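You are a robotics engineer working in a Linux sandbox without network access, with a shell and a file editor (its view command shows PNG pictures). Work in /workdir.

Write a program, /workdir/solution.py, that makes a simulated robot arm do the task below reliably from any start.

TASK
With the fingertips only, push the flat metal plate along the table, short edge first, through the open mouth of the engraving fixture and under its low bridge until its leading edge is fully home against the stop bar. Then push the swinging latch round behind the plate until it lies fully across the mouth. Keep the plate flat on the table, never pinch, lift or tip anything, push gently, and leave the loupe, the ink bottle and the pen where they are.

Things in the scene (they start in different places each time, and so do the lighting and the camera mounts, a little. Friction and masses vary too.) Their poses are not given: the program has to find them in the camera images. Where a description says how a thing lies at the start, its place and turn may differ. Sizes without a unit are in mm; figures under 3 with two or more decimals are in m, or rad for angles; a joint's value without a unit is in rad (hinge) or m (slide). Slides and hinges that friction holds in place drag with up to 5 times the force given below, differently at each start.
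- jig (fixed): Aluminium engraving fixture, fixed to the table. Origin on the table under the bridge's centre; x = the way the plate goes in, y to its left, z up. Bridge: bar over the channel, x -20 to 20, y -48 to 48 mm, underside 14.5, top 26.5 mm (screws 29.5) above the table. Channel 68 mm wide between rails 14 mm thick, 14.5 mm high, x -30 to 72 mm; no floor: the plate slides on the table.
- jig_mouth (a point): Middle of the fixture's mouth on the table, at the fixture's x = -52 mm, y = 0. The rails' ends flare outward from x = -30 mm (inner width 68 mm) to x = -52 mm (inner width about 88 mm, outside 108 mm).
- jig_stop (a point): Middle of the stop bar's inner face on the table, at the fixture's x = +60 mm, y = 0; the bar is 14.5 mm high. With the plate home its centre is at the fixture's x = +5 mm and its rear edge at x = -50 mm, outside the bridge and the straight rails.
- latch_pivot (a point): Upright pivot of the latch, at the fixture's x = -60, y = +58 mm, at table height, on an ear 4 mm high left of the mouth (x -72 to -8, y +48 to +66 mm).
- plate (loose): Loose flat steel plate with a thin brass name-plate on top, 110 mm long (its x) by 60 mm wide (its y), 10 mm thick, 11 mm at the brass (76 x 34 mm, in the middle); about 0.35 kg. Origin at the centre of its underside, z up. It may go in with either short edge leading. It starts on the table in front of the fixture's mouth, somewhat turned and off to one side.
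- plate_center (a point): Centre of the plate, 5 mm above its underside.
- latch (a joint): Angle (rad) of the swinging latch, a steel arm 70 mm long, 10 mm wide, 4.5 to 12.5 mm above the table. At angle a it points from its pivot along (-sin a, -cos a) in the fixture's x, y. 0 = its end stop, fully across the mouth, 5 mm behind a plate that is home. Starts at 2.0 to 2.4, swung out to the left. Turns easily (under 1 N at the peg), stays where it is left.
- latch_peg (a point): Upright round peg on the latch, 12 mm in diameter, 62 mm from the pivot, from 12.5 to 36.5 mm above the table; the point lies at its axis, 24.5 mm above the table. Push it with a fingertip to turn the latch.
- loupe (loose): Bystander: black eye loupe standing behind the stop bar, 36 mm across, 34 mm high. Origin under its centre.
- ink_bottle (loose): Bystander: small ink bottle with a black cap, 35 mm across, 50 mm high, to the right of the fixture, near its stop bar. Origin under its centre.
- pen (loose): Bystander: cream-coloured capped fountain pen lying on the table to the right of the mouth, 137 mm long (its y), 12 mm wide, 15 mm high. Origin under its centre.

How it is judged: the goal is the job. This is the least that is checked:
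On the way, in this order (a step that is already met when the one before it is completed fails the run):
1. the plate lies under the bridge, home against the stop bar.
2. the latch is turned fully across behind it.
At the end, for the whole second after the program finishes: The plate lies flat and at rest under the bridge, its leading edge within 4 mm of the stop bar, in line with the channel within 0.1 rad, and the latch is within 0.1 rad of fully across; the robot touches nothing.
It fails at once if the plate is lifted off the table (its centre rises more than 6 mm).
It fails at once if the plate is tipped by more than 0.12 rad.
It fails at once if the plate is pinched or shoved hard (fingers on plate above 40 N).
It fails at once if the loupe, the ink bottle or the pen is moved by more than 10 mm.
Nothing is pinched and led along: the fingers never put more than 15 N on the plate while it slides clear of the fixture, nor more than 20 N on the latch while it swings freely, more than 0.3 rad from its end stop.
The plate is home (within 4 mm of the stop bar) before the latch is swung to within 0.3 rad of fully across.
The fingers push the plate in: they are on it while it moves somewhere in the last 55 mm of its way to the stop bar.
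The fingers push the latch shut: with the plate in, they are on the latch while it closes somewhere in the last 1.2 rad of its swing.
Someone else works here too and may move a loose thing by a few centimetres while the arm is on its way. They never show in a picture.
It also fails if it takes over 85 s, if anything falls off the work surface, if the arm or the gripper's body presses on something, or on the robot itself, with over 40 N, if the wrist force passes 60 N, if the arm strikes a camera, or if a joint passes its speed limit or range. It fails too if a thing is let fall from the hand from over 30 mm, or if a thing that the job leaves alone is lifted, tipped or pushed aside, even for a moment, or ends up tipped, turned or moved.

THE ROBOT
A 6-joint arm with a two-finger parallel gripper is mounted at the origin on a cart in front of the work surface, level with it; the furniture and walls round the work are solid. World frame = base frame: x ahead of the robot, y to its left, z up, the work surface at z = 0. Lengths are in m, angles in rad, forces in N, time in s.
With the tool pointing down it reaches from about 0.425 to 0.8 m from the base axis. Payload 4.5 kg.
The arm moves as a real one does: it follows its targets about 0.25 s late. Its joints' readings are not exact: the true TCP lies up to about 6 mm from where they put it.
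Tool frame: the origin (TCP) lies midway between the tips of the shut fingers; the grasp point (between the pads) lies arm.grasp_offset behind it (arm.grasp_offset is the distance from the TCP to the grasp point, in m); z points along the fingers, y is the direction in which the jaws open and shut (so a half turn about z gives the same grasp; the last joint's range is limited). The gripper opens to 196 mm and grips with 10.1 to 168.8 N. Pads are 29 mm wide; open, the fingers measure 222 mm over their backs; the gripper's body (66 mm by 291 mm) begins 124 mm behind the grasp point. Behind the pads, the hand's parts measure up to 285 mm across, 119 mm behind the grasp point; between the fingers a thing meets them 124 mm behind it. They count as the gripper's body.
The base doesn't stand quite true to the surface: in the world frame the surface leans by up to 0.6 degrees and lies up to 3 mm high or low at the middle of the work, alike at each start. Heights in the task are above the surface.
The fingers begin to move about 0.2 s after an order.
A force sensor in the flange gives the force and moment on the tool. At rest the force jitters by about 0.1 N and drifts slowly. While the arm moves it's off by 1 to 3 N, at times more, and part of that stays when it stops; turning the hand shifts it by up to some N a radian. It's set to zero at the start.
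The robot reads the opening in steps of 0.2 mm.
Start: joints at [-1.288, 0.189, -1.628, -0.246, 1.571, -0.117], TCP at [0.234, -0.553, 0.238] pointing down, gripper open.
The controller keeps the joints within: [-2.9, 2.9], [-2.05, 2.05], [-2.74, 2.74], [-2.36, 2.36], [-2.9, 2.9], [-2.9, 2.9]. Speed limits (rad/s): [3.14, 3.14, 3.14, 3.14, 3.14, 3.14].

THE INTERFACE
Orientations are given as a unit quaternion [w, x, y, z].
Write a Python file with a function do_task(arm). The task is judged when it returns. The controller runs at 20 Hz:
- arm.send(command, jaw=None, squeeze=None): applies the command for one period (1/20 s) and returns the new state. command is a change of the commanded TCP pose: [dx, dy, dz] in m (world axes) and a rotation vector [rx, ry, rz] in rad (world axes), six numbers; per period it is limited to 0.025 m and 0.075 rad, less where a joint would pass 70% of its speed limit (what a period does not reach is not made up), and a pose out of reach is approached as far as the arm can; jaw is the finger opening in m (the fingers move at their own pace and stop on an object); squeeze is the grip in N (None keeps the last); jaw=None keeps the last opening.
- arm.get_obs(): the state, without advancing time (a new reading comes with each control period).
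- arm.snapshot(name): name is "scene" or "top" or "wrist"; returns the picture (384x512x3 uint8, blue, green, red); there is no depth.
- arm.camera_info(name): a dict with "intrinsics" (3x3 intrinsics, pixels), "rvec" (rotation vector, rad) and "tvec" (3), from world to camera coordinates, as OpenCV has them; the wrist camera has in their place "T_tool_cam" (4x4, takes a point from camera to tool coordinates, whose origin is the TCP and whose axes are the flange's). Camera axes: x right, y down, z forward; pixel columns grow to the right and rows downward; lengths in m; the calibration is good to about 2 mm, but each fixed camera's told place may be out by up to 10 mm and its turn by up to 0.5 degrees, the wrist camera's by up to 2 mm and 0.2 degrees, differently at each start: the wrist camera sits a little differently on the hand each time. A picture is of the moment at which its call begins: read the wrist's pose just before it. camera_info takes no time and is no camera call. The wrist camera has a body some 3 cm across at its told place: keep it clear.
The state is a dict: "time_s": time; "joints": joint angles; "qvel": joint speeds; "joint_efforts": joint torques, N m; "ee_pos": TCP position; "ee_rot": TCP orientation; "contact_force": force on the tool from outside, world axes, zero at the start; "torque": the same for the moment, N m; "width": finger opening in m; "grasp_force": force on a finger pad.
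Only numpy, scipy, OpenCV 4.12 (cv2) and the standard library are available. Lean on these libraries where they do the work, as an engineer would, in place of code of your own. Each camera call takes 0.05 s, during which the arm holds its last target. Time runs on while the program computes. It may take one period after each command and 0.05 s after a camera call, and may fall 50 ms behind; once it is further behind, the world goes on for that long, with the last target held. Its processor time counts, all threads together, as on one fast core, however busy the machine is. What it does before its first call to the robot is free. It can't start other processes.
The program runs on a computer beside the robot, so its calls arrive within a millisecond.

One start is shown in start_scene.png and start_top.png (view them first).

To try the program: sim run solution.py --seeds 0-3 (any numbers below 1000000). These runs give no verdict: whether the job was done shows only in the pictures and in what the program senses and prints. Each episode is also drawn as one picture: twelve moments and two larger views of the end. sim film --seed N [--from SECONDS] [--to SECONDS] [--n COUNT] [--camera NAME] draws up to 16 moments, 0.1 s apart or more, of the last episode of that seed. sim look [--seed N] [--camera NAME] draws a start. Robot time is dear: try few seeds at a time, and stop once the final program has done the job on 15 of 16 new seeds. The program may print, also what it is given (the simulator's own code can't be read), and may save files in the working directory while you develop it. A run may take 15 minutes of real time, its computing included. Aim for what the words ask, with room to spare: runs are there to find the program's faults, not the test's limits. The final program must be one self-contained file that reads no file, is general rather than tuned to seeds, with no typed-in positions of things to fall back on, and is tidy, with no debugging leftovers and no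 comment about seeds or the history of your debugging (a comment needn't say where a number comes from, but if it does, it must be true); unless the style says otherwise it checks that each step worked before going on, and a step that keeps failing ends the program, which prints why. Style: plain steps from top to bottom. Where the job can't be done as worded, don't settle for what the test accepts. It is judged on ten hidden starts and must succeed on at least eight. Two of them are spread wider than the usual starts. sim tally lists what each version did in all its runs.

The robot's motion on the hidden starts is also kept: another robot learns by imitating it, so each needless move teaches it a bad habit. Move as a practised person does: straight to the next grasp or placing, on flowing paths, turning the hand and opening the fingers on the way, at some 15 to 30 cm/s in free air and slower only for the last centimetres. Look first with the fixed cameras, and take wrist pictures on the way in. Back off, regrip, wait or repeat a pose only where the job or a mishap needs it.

View /workdir/start_scene.png

View /workdir/start_top.png

```bash
cd /workdir; ls -la; sim --help; sim run --help; sim look --help; sim film --help; python3 -V; nproc
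```

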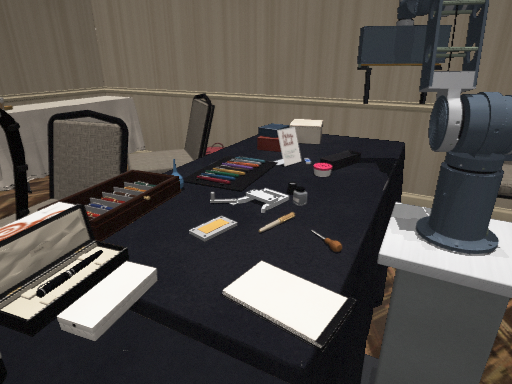

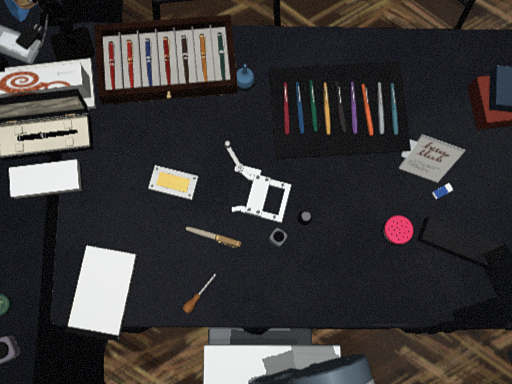

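```text
total 676
drwxr-xr-x  3 agent agent   4096 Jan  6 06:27 .
drwxr-xr-x 23 root  root    4096 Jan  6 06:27 ..
drwxr-xr-x  2 agent agent   4096 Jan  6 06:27 pics
-rw-r--r--  1 agent agent 296858 Jan  1  1970 start_scene.png
-rw-r--r--  1 agent agent 378245 Jan  1  1970 start_top.png
usage: sim [-h] {run,look,film,tally} ...

positional arguments:
  {run,look,film,tally}

options:
  -h, --help            show this help message and exit
usage: sim run [-h] [--seeds SEEDS] [--film] program

positional arguments:
  program

options:
  -h, --help     show this help message and exit
  --seeds SEEDS
  --film
usage: sim look [-h] [--seed SEED] [--camera CAMERA]

options:
  -h, --help       show this help message and exit
  --seed SEED
  --camera CAMERA
usage: sim film [-h] [--seed SEED] [--from START] [--to STOP] [--n N]
                [--camera CAMERA]

options:
  -h, --help       show this help message and exit
  --seed SEED
  --from START
  --to STOP
  --n N
  --camera CAMERA
Python 3.13.15
4
```

```bash
cd /workdir; mkdir -p d; cat > probe.py <<'E'
import numpy as np, cv2, pickle, os, time
def do_task(arm):
    o=arm.get_obs(); print(o, arm.grasp_offset)
    d={n:(arm.snapshot(n),arm.camera_info(n)) for n in ('scene','top','wrist')}
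    d['obs']=o
    for n in ('scene','top','wrist'): print(n,d[n][1])
    k=len(os.listdir('/workdir/d'))
    pickle.dump(d,open('/workdir/d/p%d_%d.pkl'%(k,os.getpid()),'wb'))
E
sim run probe.py --seeds 0-5; ls d pics
```

```text
seed 0: ran (1.45 s)
  peaks (forces smoothed over 0.04 s; joint_speed as a share of its limit): {'wrist_N': 0.03, 'joint_speed': 0.0}
  printed:
    {'time_s': 0.0, 'joints': array([-1.28801153,  0.18887559, -1.62875375, -0.24561798,  1.57079763,
           -0.11702528]), 'qvel': array([ 6.13018205e-04, -1.11492246e-03, -1.77945406e-03, -1.13308227e-03,
           -1.38054462e-03, -8.54767073e-05]), 'joint_efforts': array([ 1.78745884e-01, -4.27332750e+01,  2.92182352e+01, -8.21827763e+00,
            9.92261540e-03,  1.48582009e-02]), 'ee_pos': array([ 0.23343219, -0.55226977,  0.23796201]), 'ee_rot': array([-3.93037068e-04,  8.33439528e-01, -5.52610336e-01, -4.63242802e-04]), 'contact_force': array([0., 0., 0.]), 'torque': array([-3.74850963e-05, -5.27427280e-04,  3.19046247e-04]), 'grasp_force': 0.0, 'width': 0.19652399999999998} 0.0115
    scene {'intrinsics': array([[328.86610422,   0.        , 252.67935509],
           [  0.        , 328.86610422, 191.4360541 ],
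           [  0.        ,   0.        ,   1.        ]]), 'rvec': array([ 0.4989619 , -2.34954322,  1.59680625]), 'tvec': array([0.4430895 , 0.08678331, 0.79399618])}
    top {'intrinsics': array([[559.3699002 ,   0.        , 249.54441009],
           [  0.        , 559.3699002 , 197.89033363],
           [  0.        ,   0.        ,   1.        ]]), 'rvec': array([ 2.13207116, -2.13275598,  0.18035548]), 'tvec': array([0.09116402, 0.49831642, 1.28247981])}
    wrist {'intrinsics': array([[421.12210294,   0.        , 261.61294744],
           [  0.        , 421.12210294, 191.04769248],
           [  0.        ,   0.        ,   1.        ]]), 'T_tool_cam': array([[-3.35293655e-04, -9.81795562e-01, -1.89940419e-01,
             6.65206105e-02],
           [ 9.99999881e-01, -2.61952122e-04, -4.11235187e-04,
             1.86136578e-02],
           [ 3.53993586e-04, -1.89940535e-01,  9.81795533e-01,
            -2.45278048e-01],
           [ 0.00000000e+00,  0.00000000e+00,  0.00000000e+00,
             1.00000000e+00]])}
seed 1: ran (1.45 s)
  peaks (forces smoothed over 0.04 s; joint_speed as a share of its limit): {'wrist_N': 0.03, 'joint_speed': 0.0}
  printed:
    {'time_s': 0.0, 'joints': array([-1.28799967,  0.18888645, -1.62877028, -0.24562978,  1.57080098,
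           -0.11699393]), 'qvel': array([-0.00039198, -0.00040647, -0.00156511, -0.00058872,  0.00141604,
            0.00118259]), 'joint_efforts': array([ 1.86857607e-01, -4.27823266e+01,  2.92367490e+01, -8.21272249e+00,
            5.12581482e-02,  3.47297026e-02]), 'ee_pos': array([ 0.23343891, -0.55226378,  0.2379495 ]), 'ee_rot': array([-3.99343630e-04,  8.33434135e-01, -5.52618461e-01, -4.68121279e-04]), 'contact_force': array([0., 0., 0.]), 'torque': array([0.00611318, 0.00407522, 0.00230351]), 'grasp_force': 0.0, 'width': 0.19652399999999998} 0.0115
    scene {'intrinsics': array([[328.86610422,   0.        , 252.67935509],
           [  0.        , 328.86610422, 191.4360541 ],
           [  0.        ,   0.        ,   1.        ]]), 'rvec': array([ 0.5656519 , -2.3339421 ,  1.57970071]), 'tvec': array([0.49324975, 0.09077613, 0.78638697])}
    top {'intrinsics': array([[559.3699002 ,   0.        , 249.54441009],
           [  0.        , 559.3699002 , 197.89033363],
           [  0.        ,   0.        ,   1.        ]]), 'rvec': array([ 2.12523194, -2.16616665,  0.15609779]), 'tvec': array([0.08794746, 0.45932549, 1.2875109 ])}
    wrist {'intrinsics': array([[421.12210294,   0.        , 261.61294744],
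           [  0.        , 421.12210294, 191.04769248],
           [  0.        ,   0.        ,   1.        ]]), 'T_tool_cam': array([[-3.35293655e-04, -9.81795562e-01, -1.89940419e-01,
             6.65207711e-02],
           [ 9.99999881e-01, -2.61952122e-04, -4.11235187e-04,
             1.86137592e-02],
           [ 3.53993586e-04, -1.89940535e-01,  9.81795533e-01,
            -2.45275200e-01],
           [ 0.00000000e+00,  0.00000000e+00,  0.00000000e+00,
             1.00000000e+00]])}
seed 2: ran (1.45 s)
  peaks (forces smoothed over 0.04 s; joint_speed as a share of its limit): {'wrist_N': 0.03, 'joint_speed': 0.0}
  printed:
    {'time_s': 0.0, 'joints': array([-1.28798372,  0.18888686, -1.62876266, -0.24561909,  1.57078808,
           -0.11698441]), 'qvel': array([-5.73207484e-04, -1.31384150e-03,  6.00099926e-04, -3.87517437e-06,
            7.11846665e-04, -1.15409814e-03]), 'joint_efforts': array([ 1.78880263e-01, -4.28152996e+01,  2.92167734e+01, -8.21902334e+00,
            1.33168172e-02, -2.70495325e-02]), 'ee_pos': array([ 0.23344367, -0.5522608 ,  0.23795087]), 'ee_rot': array([-3.95538636e-04,  8.33435917e-01, -5.52615771e-01, -4.73619443e-04]), 'contact_force': array([0., 0., 0.]), 'torque': array([-9.38442808e-05,  8.88111799e-04,  6.69719292e-04]), 'grasp_force': 0.0, 'width': 0.19652399999999998} 0.0115
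    scene {'intrinsics': array([[328.86610422,   0.        , 252.67935509],
           [  0.        , 328.86610422, 191.4360541 ],
           [  0.        ,   0.        ,   1.        ]]), 'rvec': array([ 0.55871665, -2.35058333,  1.58396766]), 'tvec': array([0.45216736, 0.09384373, 0.79261843])}
    top {'intrinsics': array([[559.3699002 ,   0.        , 249.54441009],
           [  0.        , 559.3699002 , 197.89033363],
           [  0.        ,   0.        ,   1.        ]]), 'rvec': array([ 2.09715126, -2.16256715,  0.16856307]), 'tvec': array([0.09479231, 0.48162955, 1.3112143 ])}
    wrist {'intrinsics': array([[421.12210294,   0.        , 261.61294744],
           [  0.        , 421.12210294, 191.04769248],
           [  0.        ,   0.        ,   1.        ]]), 'T_tool_cam': array([[-3.35293655e-04, -9.81795562e-01, -1.89940419e-01,
             6.65239830e-02],
           [ 9.99999881e-01, -2.61952122e-04, -4.11235187e-04,
             1.86176909e-02],
           [ 3.53993586e-04, -1.89940535e-01,  9.81795533e-01,
            -2.45273937e-01],
           [ 0.00000000e+00,  0.00000000e+00,  0.00000000e+00,
             1.00000000e+00]])}
seed 3: ran (1.45 s)
  peaks (forces smoothed over 0.04 s; joint_speed as a share of its limit): {'wrist_N': 0.03, 'joint_speed': 0.0}
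  printed:
    {'time_s': 0.0, 'joints': array([-1.28799521,  0.18888473, -1.6287745 , -0.24562044,  1.57081693,
           -0.11700017]), 'qvel': array([-8.12544455e-04,  6.34692733e-05, -1.65032577e-04,  2.85419837e-04,
           -4.55854593e-04, -8.12811462e-04]), 'joint_efforts': array([ 1.47572315e-01, -4.28706975e+01,  2.92083462e+01, -8.17705699e+00,
            3.09685169e-02, -5.46870180e-03]), 'ee_pos': array([ 0.23344495, -0.55225692,  0.23794622]), 'ee_rot': array([-4.09256456e-04,  8.33437087e-01, -5.52614002e-01, -4.67483223e-04]), 'contact_force': array([0., 0., 0.]), 'torque': array([-0.00481257,  0.00075378,  0.00366874]), 'grasp_force': 0.0, 'width': 0.19652399999999998} 0.0115
    scene {'intrinsics': array([[328.86610422,   0.        , 252.67935509],
           [  0.        , 328.86610422, 191.4360541 ],
           [  0.        ,   0.        ,   1.        ]]), 'rvec': array([ 0.58488051, -2.33701816,  1.60736267]), 'tvec': array([0.4672265 , 0.11748728, 0.79751517])}
    top {'intrinsics': array([[559.3699002 ,   0.        , 249.54441009],
           [  0.        , 559.3699002 , 197.89033363],
           [  0.        ,   0.        ,   1.        ]]), 'rvec': array([ 2.12654668, -2.15357686,  0.15884035]), 'tvec': array([0.08159674, 0.47782543, 1.31019772])}
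    wrist {'intrinsics': array([[421.12210294,   0.        , 261.61294744],
           [  0.        , 421.12210294, 191.04769248],
           [  0.        ,   0.        ,   1.        ]]), 'T_tool_cam': array([[-3.35293655e-04, -9.81795562e-01, -1.89940419e-01,
             6.65218017e-02],
           [ 9.99999881e-01, -2.61952122e-04, -4.11235187e-04,
             1.86150700e-02],
           [ 3.53993586e-04, -1.89940535e-01,  9.81795533e-01,
            -2.45276123e-01],
           [ 0.00000000e+00,  0.00000000e+00,  0.00000000e+00,
             1.00000000e+00]])}
seed 4: ran (1.45 s)
  peaks (forces smoothed over 0.04 s; joint_speed as a share of its limit): {'wrist_N': 0.03, 'joint_speed': 0.0}
  printed:
    {'time_s': 0.0, 'joints': array([-1.28799688,  0.18888695, -1.628766  , -0.24561093,  1.57080345,
           -0.11700098]), 'qvel': array([-0.00027255, -0.00031852, -0.00073745, -0.00117694, -0.00083953,
            0.00026022]), 'joint_efforts': array([ 1.72356716e-01, -4.28443229e+01,  2.92081787e+01, -8.20418936e+00,
           -2.01362348e-02, -2.05740501e-02]), 'ee_pos': array([ 0.23344   , -0.55225876,  0.23794723]), 'ee_rot': array([-4.05158465e-04,  8.33436852e-01, -5.52614355e-01, -4.73074358e-04]), 'contact_force': array([0., 0., 0.]), 'torque': array([ 0.00085371, -0.00159673,  0.00747189]), 'grasp_force': 0.0, 'width': 0.19652399999999998} 0.0115
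    scene {'intrinsics': array([[328.86610422,   0.        , 252.67935509],
           [  0.        , 328.86610422, 191.4360541 ],
           [  0.        ,   0.        ,   1.        ]]), 'rvec': array([ 0.56797689, -2.35998012,  1.5806975 ]), 'tvec': array([0.47425572, 0.10483886, 0.8133076 ])}
    top {'intrinsics': array([[559.3699002 ,   0.        , 249.54441009],
           [  0.        , 559.3699002 , 197.89033363],
           [  0.        ,   0.        ,   1.        ]]), 'rvec': array([ 2.0953801 , -2.17036871,  0.18678614]), 'tvec': array([0.08770868, 0.49356489, 1.26983901])}
    wrist {'intrinsics': array([[421.12210294,   0.        , 261.61294744],
           [  0.        , 421.12210294, 191.04769248],
           [  0.        ,   0.        ,   1.        ]]), 'T_tool_cam': array([[-3.35293655e-04, -9.81795562e-01, -1.89940419e-01,
             6.65196714e-02],
           [ 9.99999881e-01, -2.61952122e-04, -4.11235187e-04,
             1.86123776e-02],
           [ 3.53993586e-04, -1.89940535e-01,  9.81795533e-01,
            -2.45274776e-01],
           [ 0.00000000e+00,  0.00000000e+00,  0.00000000e+00,
             1.00000000e+00]])}
seed 5: ran (1.45 s)
  peaks (forces smoothed over 0.04 s; joint_speed as a share of its limit): {'wrist_N': 0.03, 'joint_speed': 0.0}
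  printed:
    {'time_s': 0.0, 'joints': array([-1.28799432,  0.18887438, -1.62876909, -0.24563852,  1.5708057 ,
           -0.11701588]), 'qvel': array([ 0.00028119,  0.00087112, -0.0010326 , -0.00182535,  0.00027915,
           -0.00010833]), 'joint_efforts': array([ 1.76056752e-01, -4.29128811e+01,  2.91707119e+01, -8.18694841e+00,
           -3.01759323e-02,  1.73106284e-02]), 'ee_pos': array([ 0.2334443 , -0.55226553,  0.23795928]), 'ee_rot': array([-3.94044426e-04,  8.33441684e-01, -5.52607089e-01, -4.58197597e-04]), 'contact_force': array([0., 0., 0.]), 'torque': array([-0.00719088, -0.00252911, -0.00061348]), 'grasp_force': 0.0, 'width': 0.19652399999999998} 0.0115
    scene {'intrinsics': array([[328.86610422,   0.        , 252.67935509],
           [  0.        , 328.86610422, 191.4360541 ],
           [  0.        ,   0.        ,   1.        ]]), 'rvec': array([ 0.55745499, -2.29227007,  1.61798261]), 'tvec': array([0.49492167, 0.11742328, 0.79237844])}
    top {'intrinsics': array([[559.3699002 ,   0.        , 249.54441009],
           [  0.        , 559.3699002 , 197.89033363],
           [  0.        ,   0.        ,   1.        ]]), 'rvec': array([ 2.10420197, -2.15212841,  0.18969846]), 'tvec': array([0.08607229, 0.48438634, 1.30143249])}
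    wrist {'intrinsics': array([[421.12210294,   0.        , 261.61294744],
           [  0.        , 421.12210294, 191.04769248],
           [  0.        ,   0.        ,   1.        ]]), 'T_tool_cam': array([[-3.35293655e-04, -9.81795562e-01, -1.89940419e-01,
             6.65240153e-02],
           [ 9.99999881e-01, -2.61952122e-04, -4.11235187e-04,
             1.86177918e-02],
           [ 3.53993586e-04, -1.89940535e-01,  9.81795533e-01,
            -2.45275645e-01],
           [ 0.00000000e+00,  0.00000000e+00,  0.00000000e+00,
             1.00000000e+00]])}
6 run
d:
p0_865.pkl
p1_862.pkl
p2_863.pkl
p3_864.pkl
p4_903.pkl
p5_900.pkl

pics:
```

```bash
cd /workdir; cat > v.py <<'E'
import pickle,glob,cv2,numpy as np
fs=sorted(glob.glob('d/p*.pkl'))
D=[pickle.load(open(f,'rb')) for f in fs]
cv2.imwrite('a.png',np.vstack([np.hstack([d['top'][0] for d in D[i:i+3]]) for i in (0,3)]))
cv2.imwrite('b.png',np.vstack([np.hstack([cv2.resize(d['top'][0][110:280,120:340],None,fx=3,fy=3,interpolation=cv2.INTER_CUBIC) for d in D[i:i+3]]) for i in (0,3)]))
cv2.imwrite('c.png',np.hstack([D[0]['wrist'][0],D[0]['scene'][0]]))
for d in D:
  for n in ('top','scene'):
    R=cv2.Rodrigues(d[n][1]['rvec'])[0]; print(n,-R.T@d[n][1]['tvec'])
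E
python3 v.py; sim tally; which python3; python3 -c "import scipy,matplotlib"
```

View /workdir/a.png

View /workdir/b.png

View /workdir/c.png

```text
top [0.27417071 0.07101009 1.36798436]
scene [0.10503402 0.84078644 0.38753106]
top [0.26944699 0.0807035  1.34062831]
scene [0.11796706 0.84486708 0.37712529]
top [0.27466271 0.08986211 1.34828402]
scene [0.10007244 0.82531044 0.37833552]
top [0.25942081 0.07117    1.37399826]
scene [0.09415291 0.82822001 0.38300495]
top [0.24828592 0.07771416 1.36677712]
scene [0.10888176 0.85549983 0.37797364]
top [0.27242711 0.07834434 1.33545343]
scene [0.11118194 0.85034082 0.4024152 ]
version 1, probe.py: 6 runs, on seeds 0-5; peak wrist force 0 N, highest fall 0 mm, largest shift of a thing to be left alone 0 mm
The program as it stands hasn't run.
/bin/python3
Traceback (most recent call last):
  File "<string>", line 1, in <module>
    import scipy,matplotlib
ModuleNotFoundError: No module named 'matplotlib'
```

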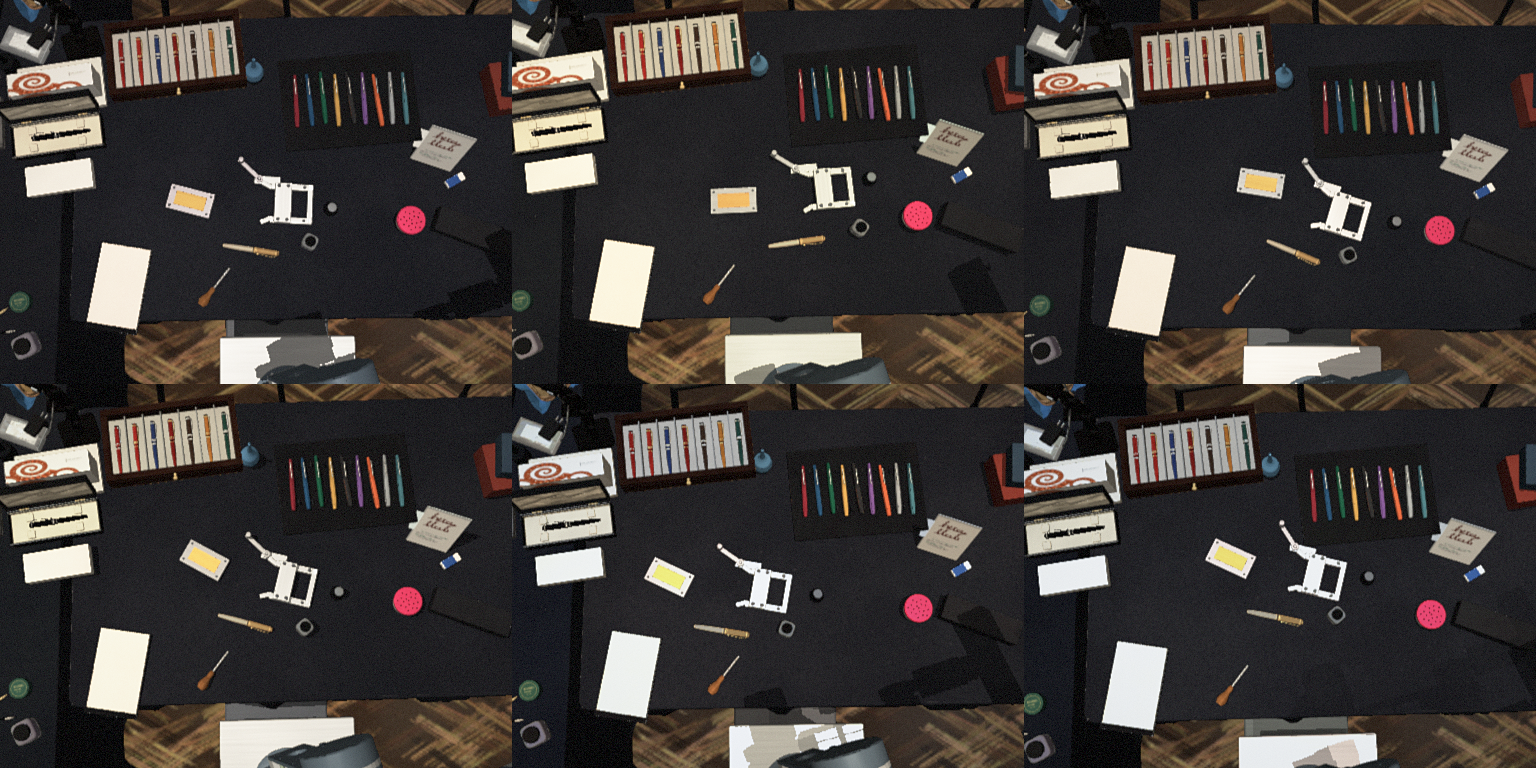

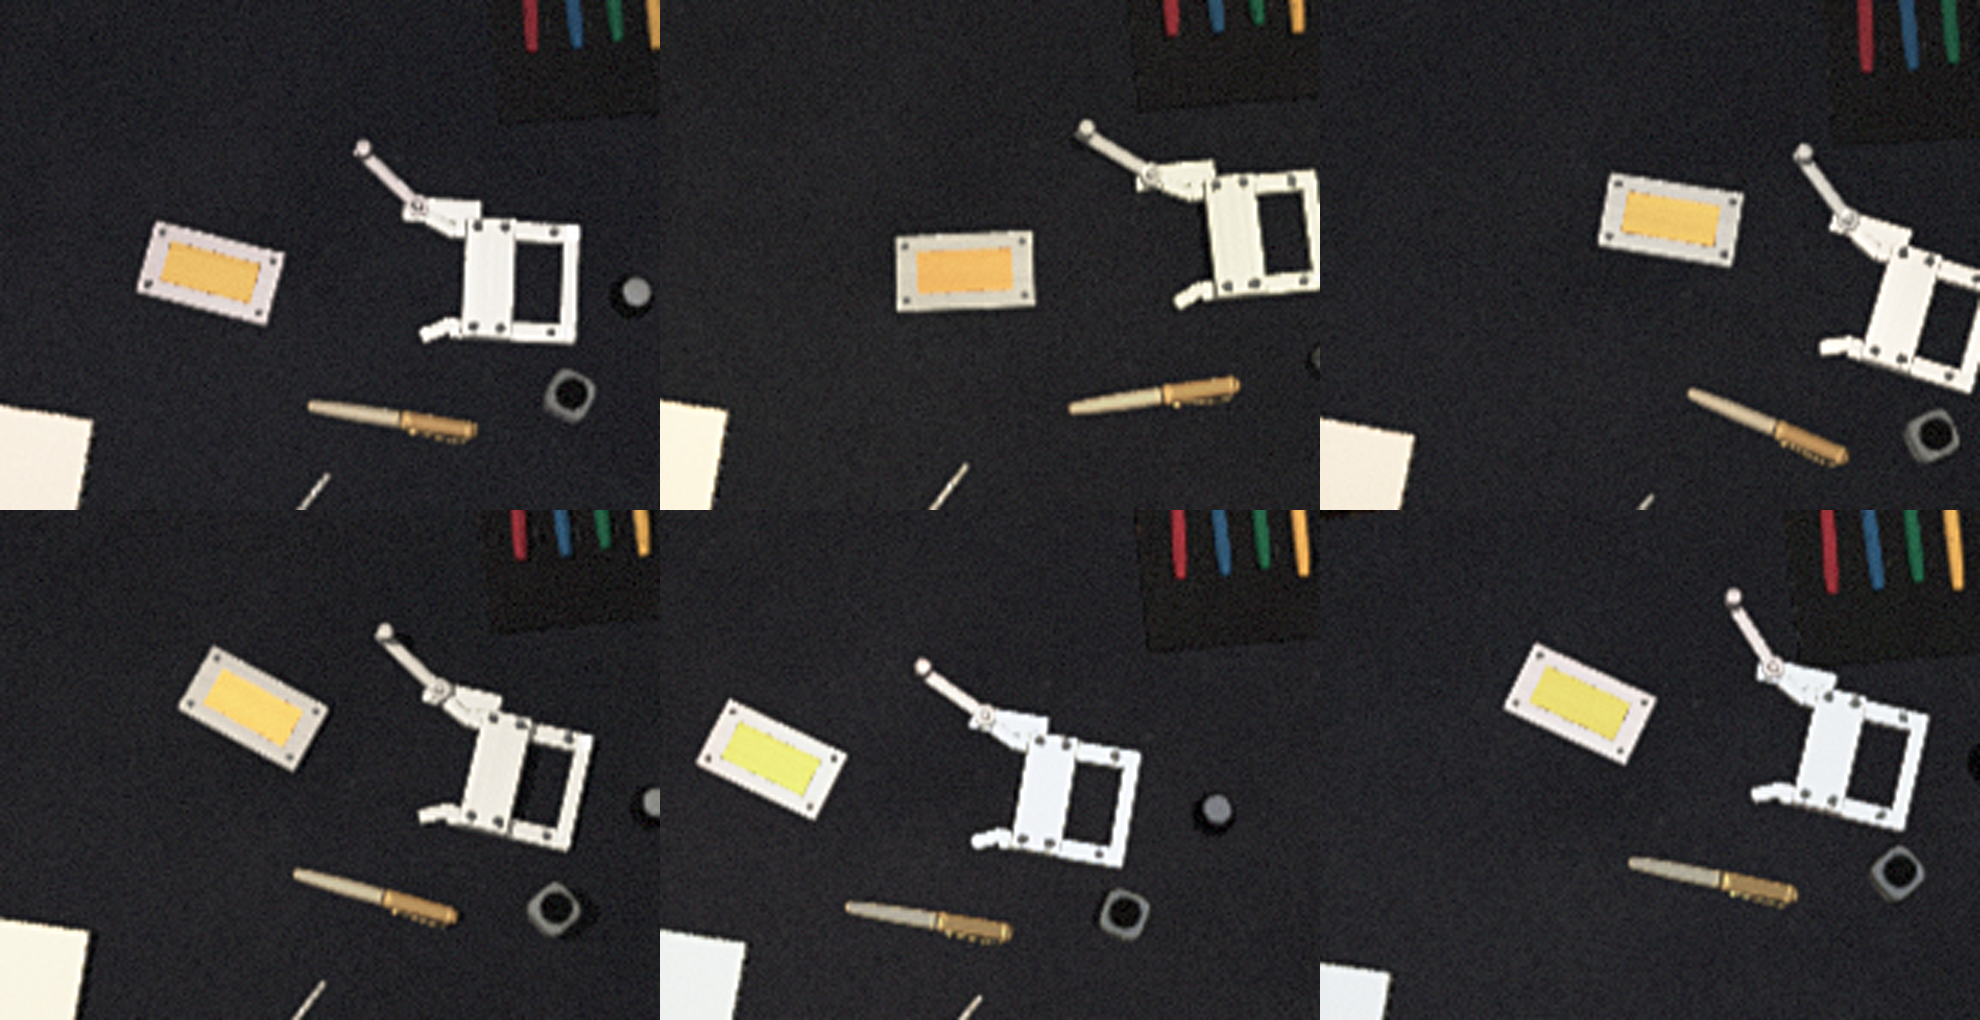

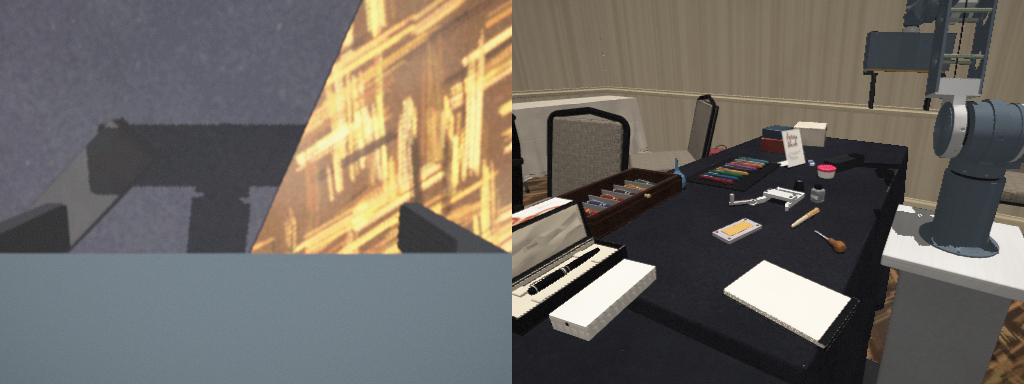

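```bash
cd /workdir; time sim look --seed 10 --camera top; ls pics; for s in $(seq 11 49); do sim look --seed $s --camera top >/dev/null; done; ls pics | head -5; python3 -c "
import cv2,glob
f=sorted(glob.glob('pics/*top*'));print(len(f),cv2.imread(f[0]).shape)"
```

```text
picture: /workdir/pics/look_1.png
look_1.png
look_1.png
look_10.png
look_11.png
look_12.png
look_13.png

real	0m2.200s
user	0m0.028s
sys	0m0.008s
Traceback (most recent call last):
  File "<string>", line 3, in <module>
    f=sorted(glob.glob('pics/*top*'));print(len(f),cv2.imread(f[0]).shape)
                                                              ~^^^
IndexError: list index out of range
```

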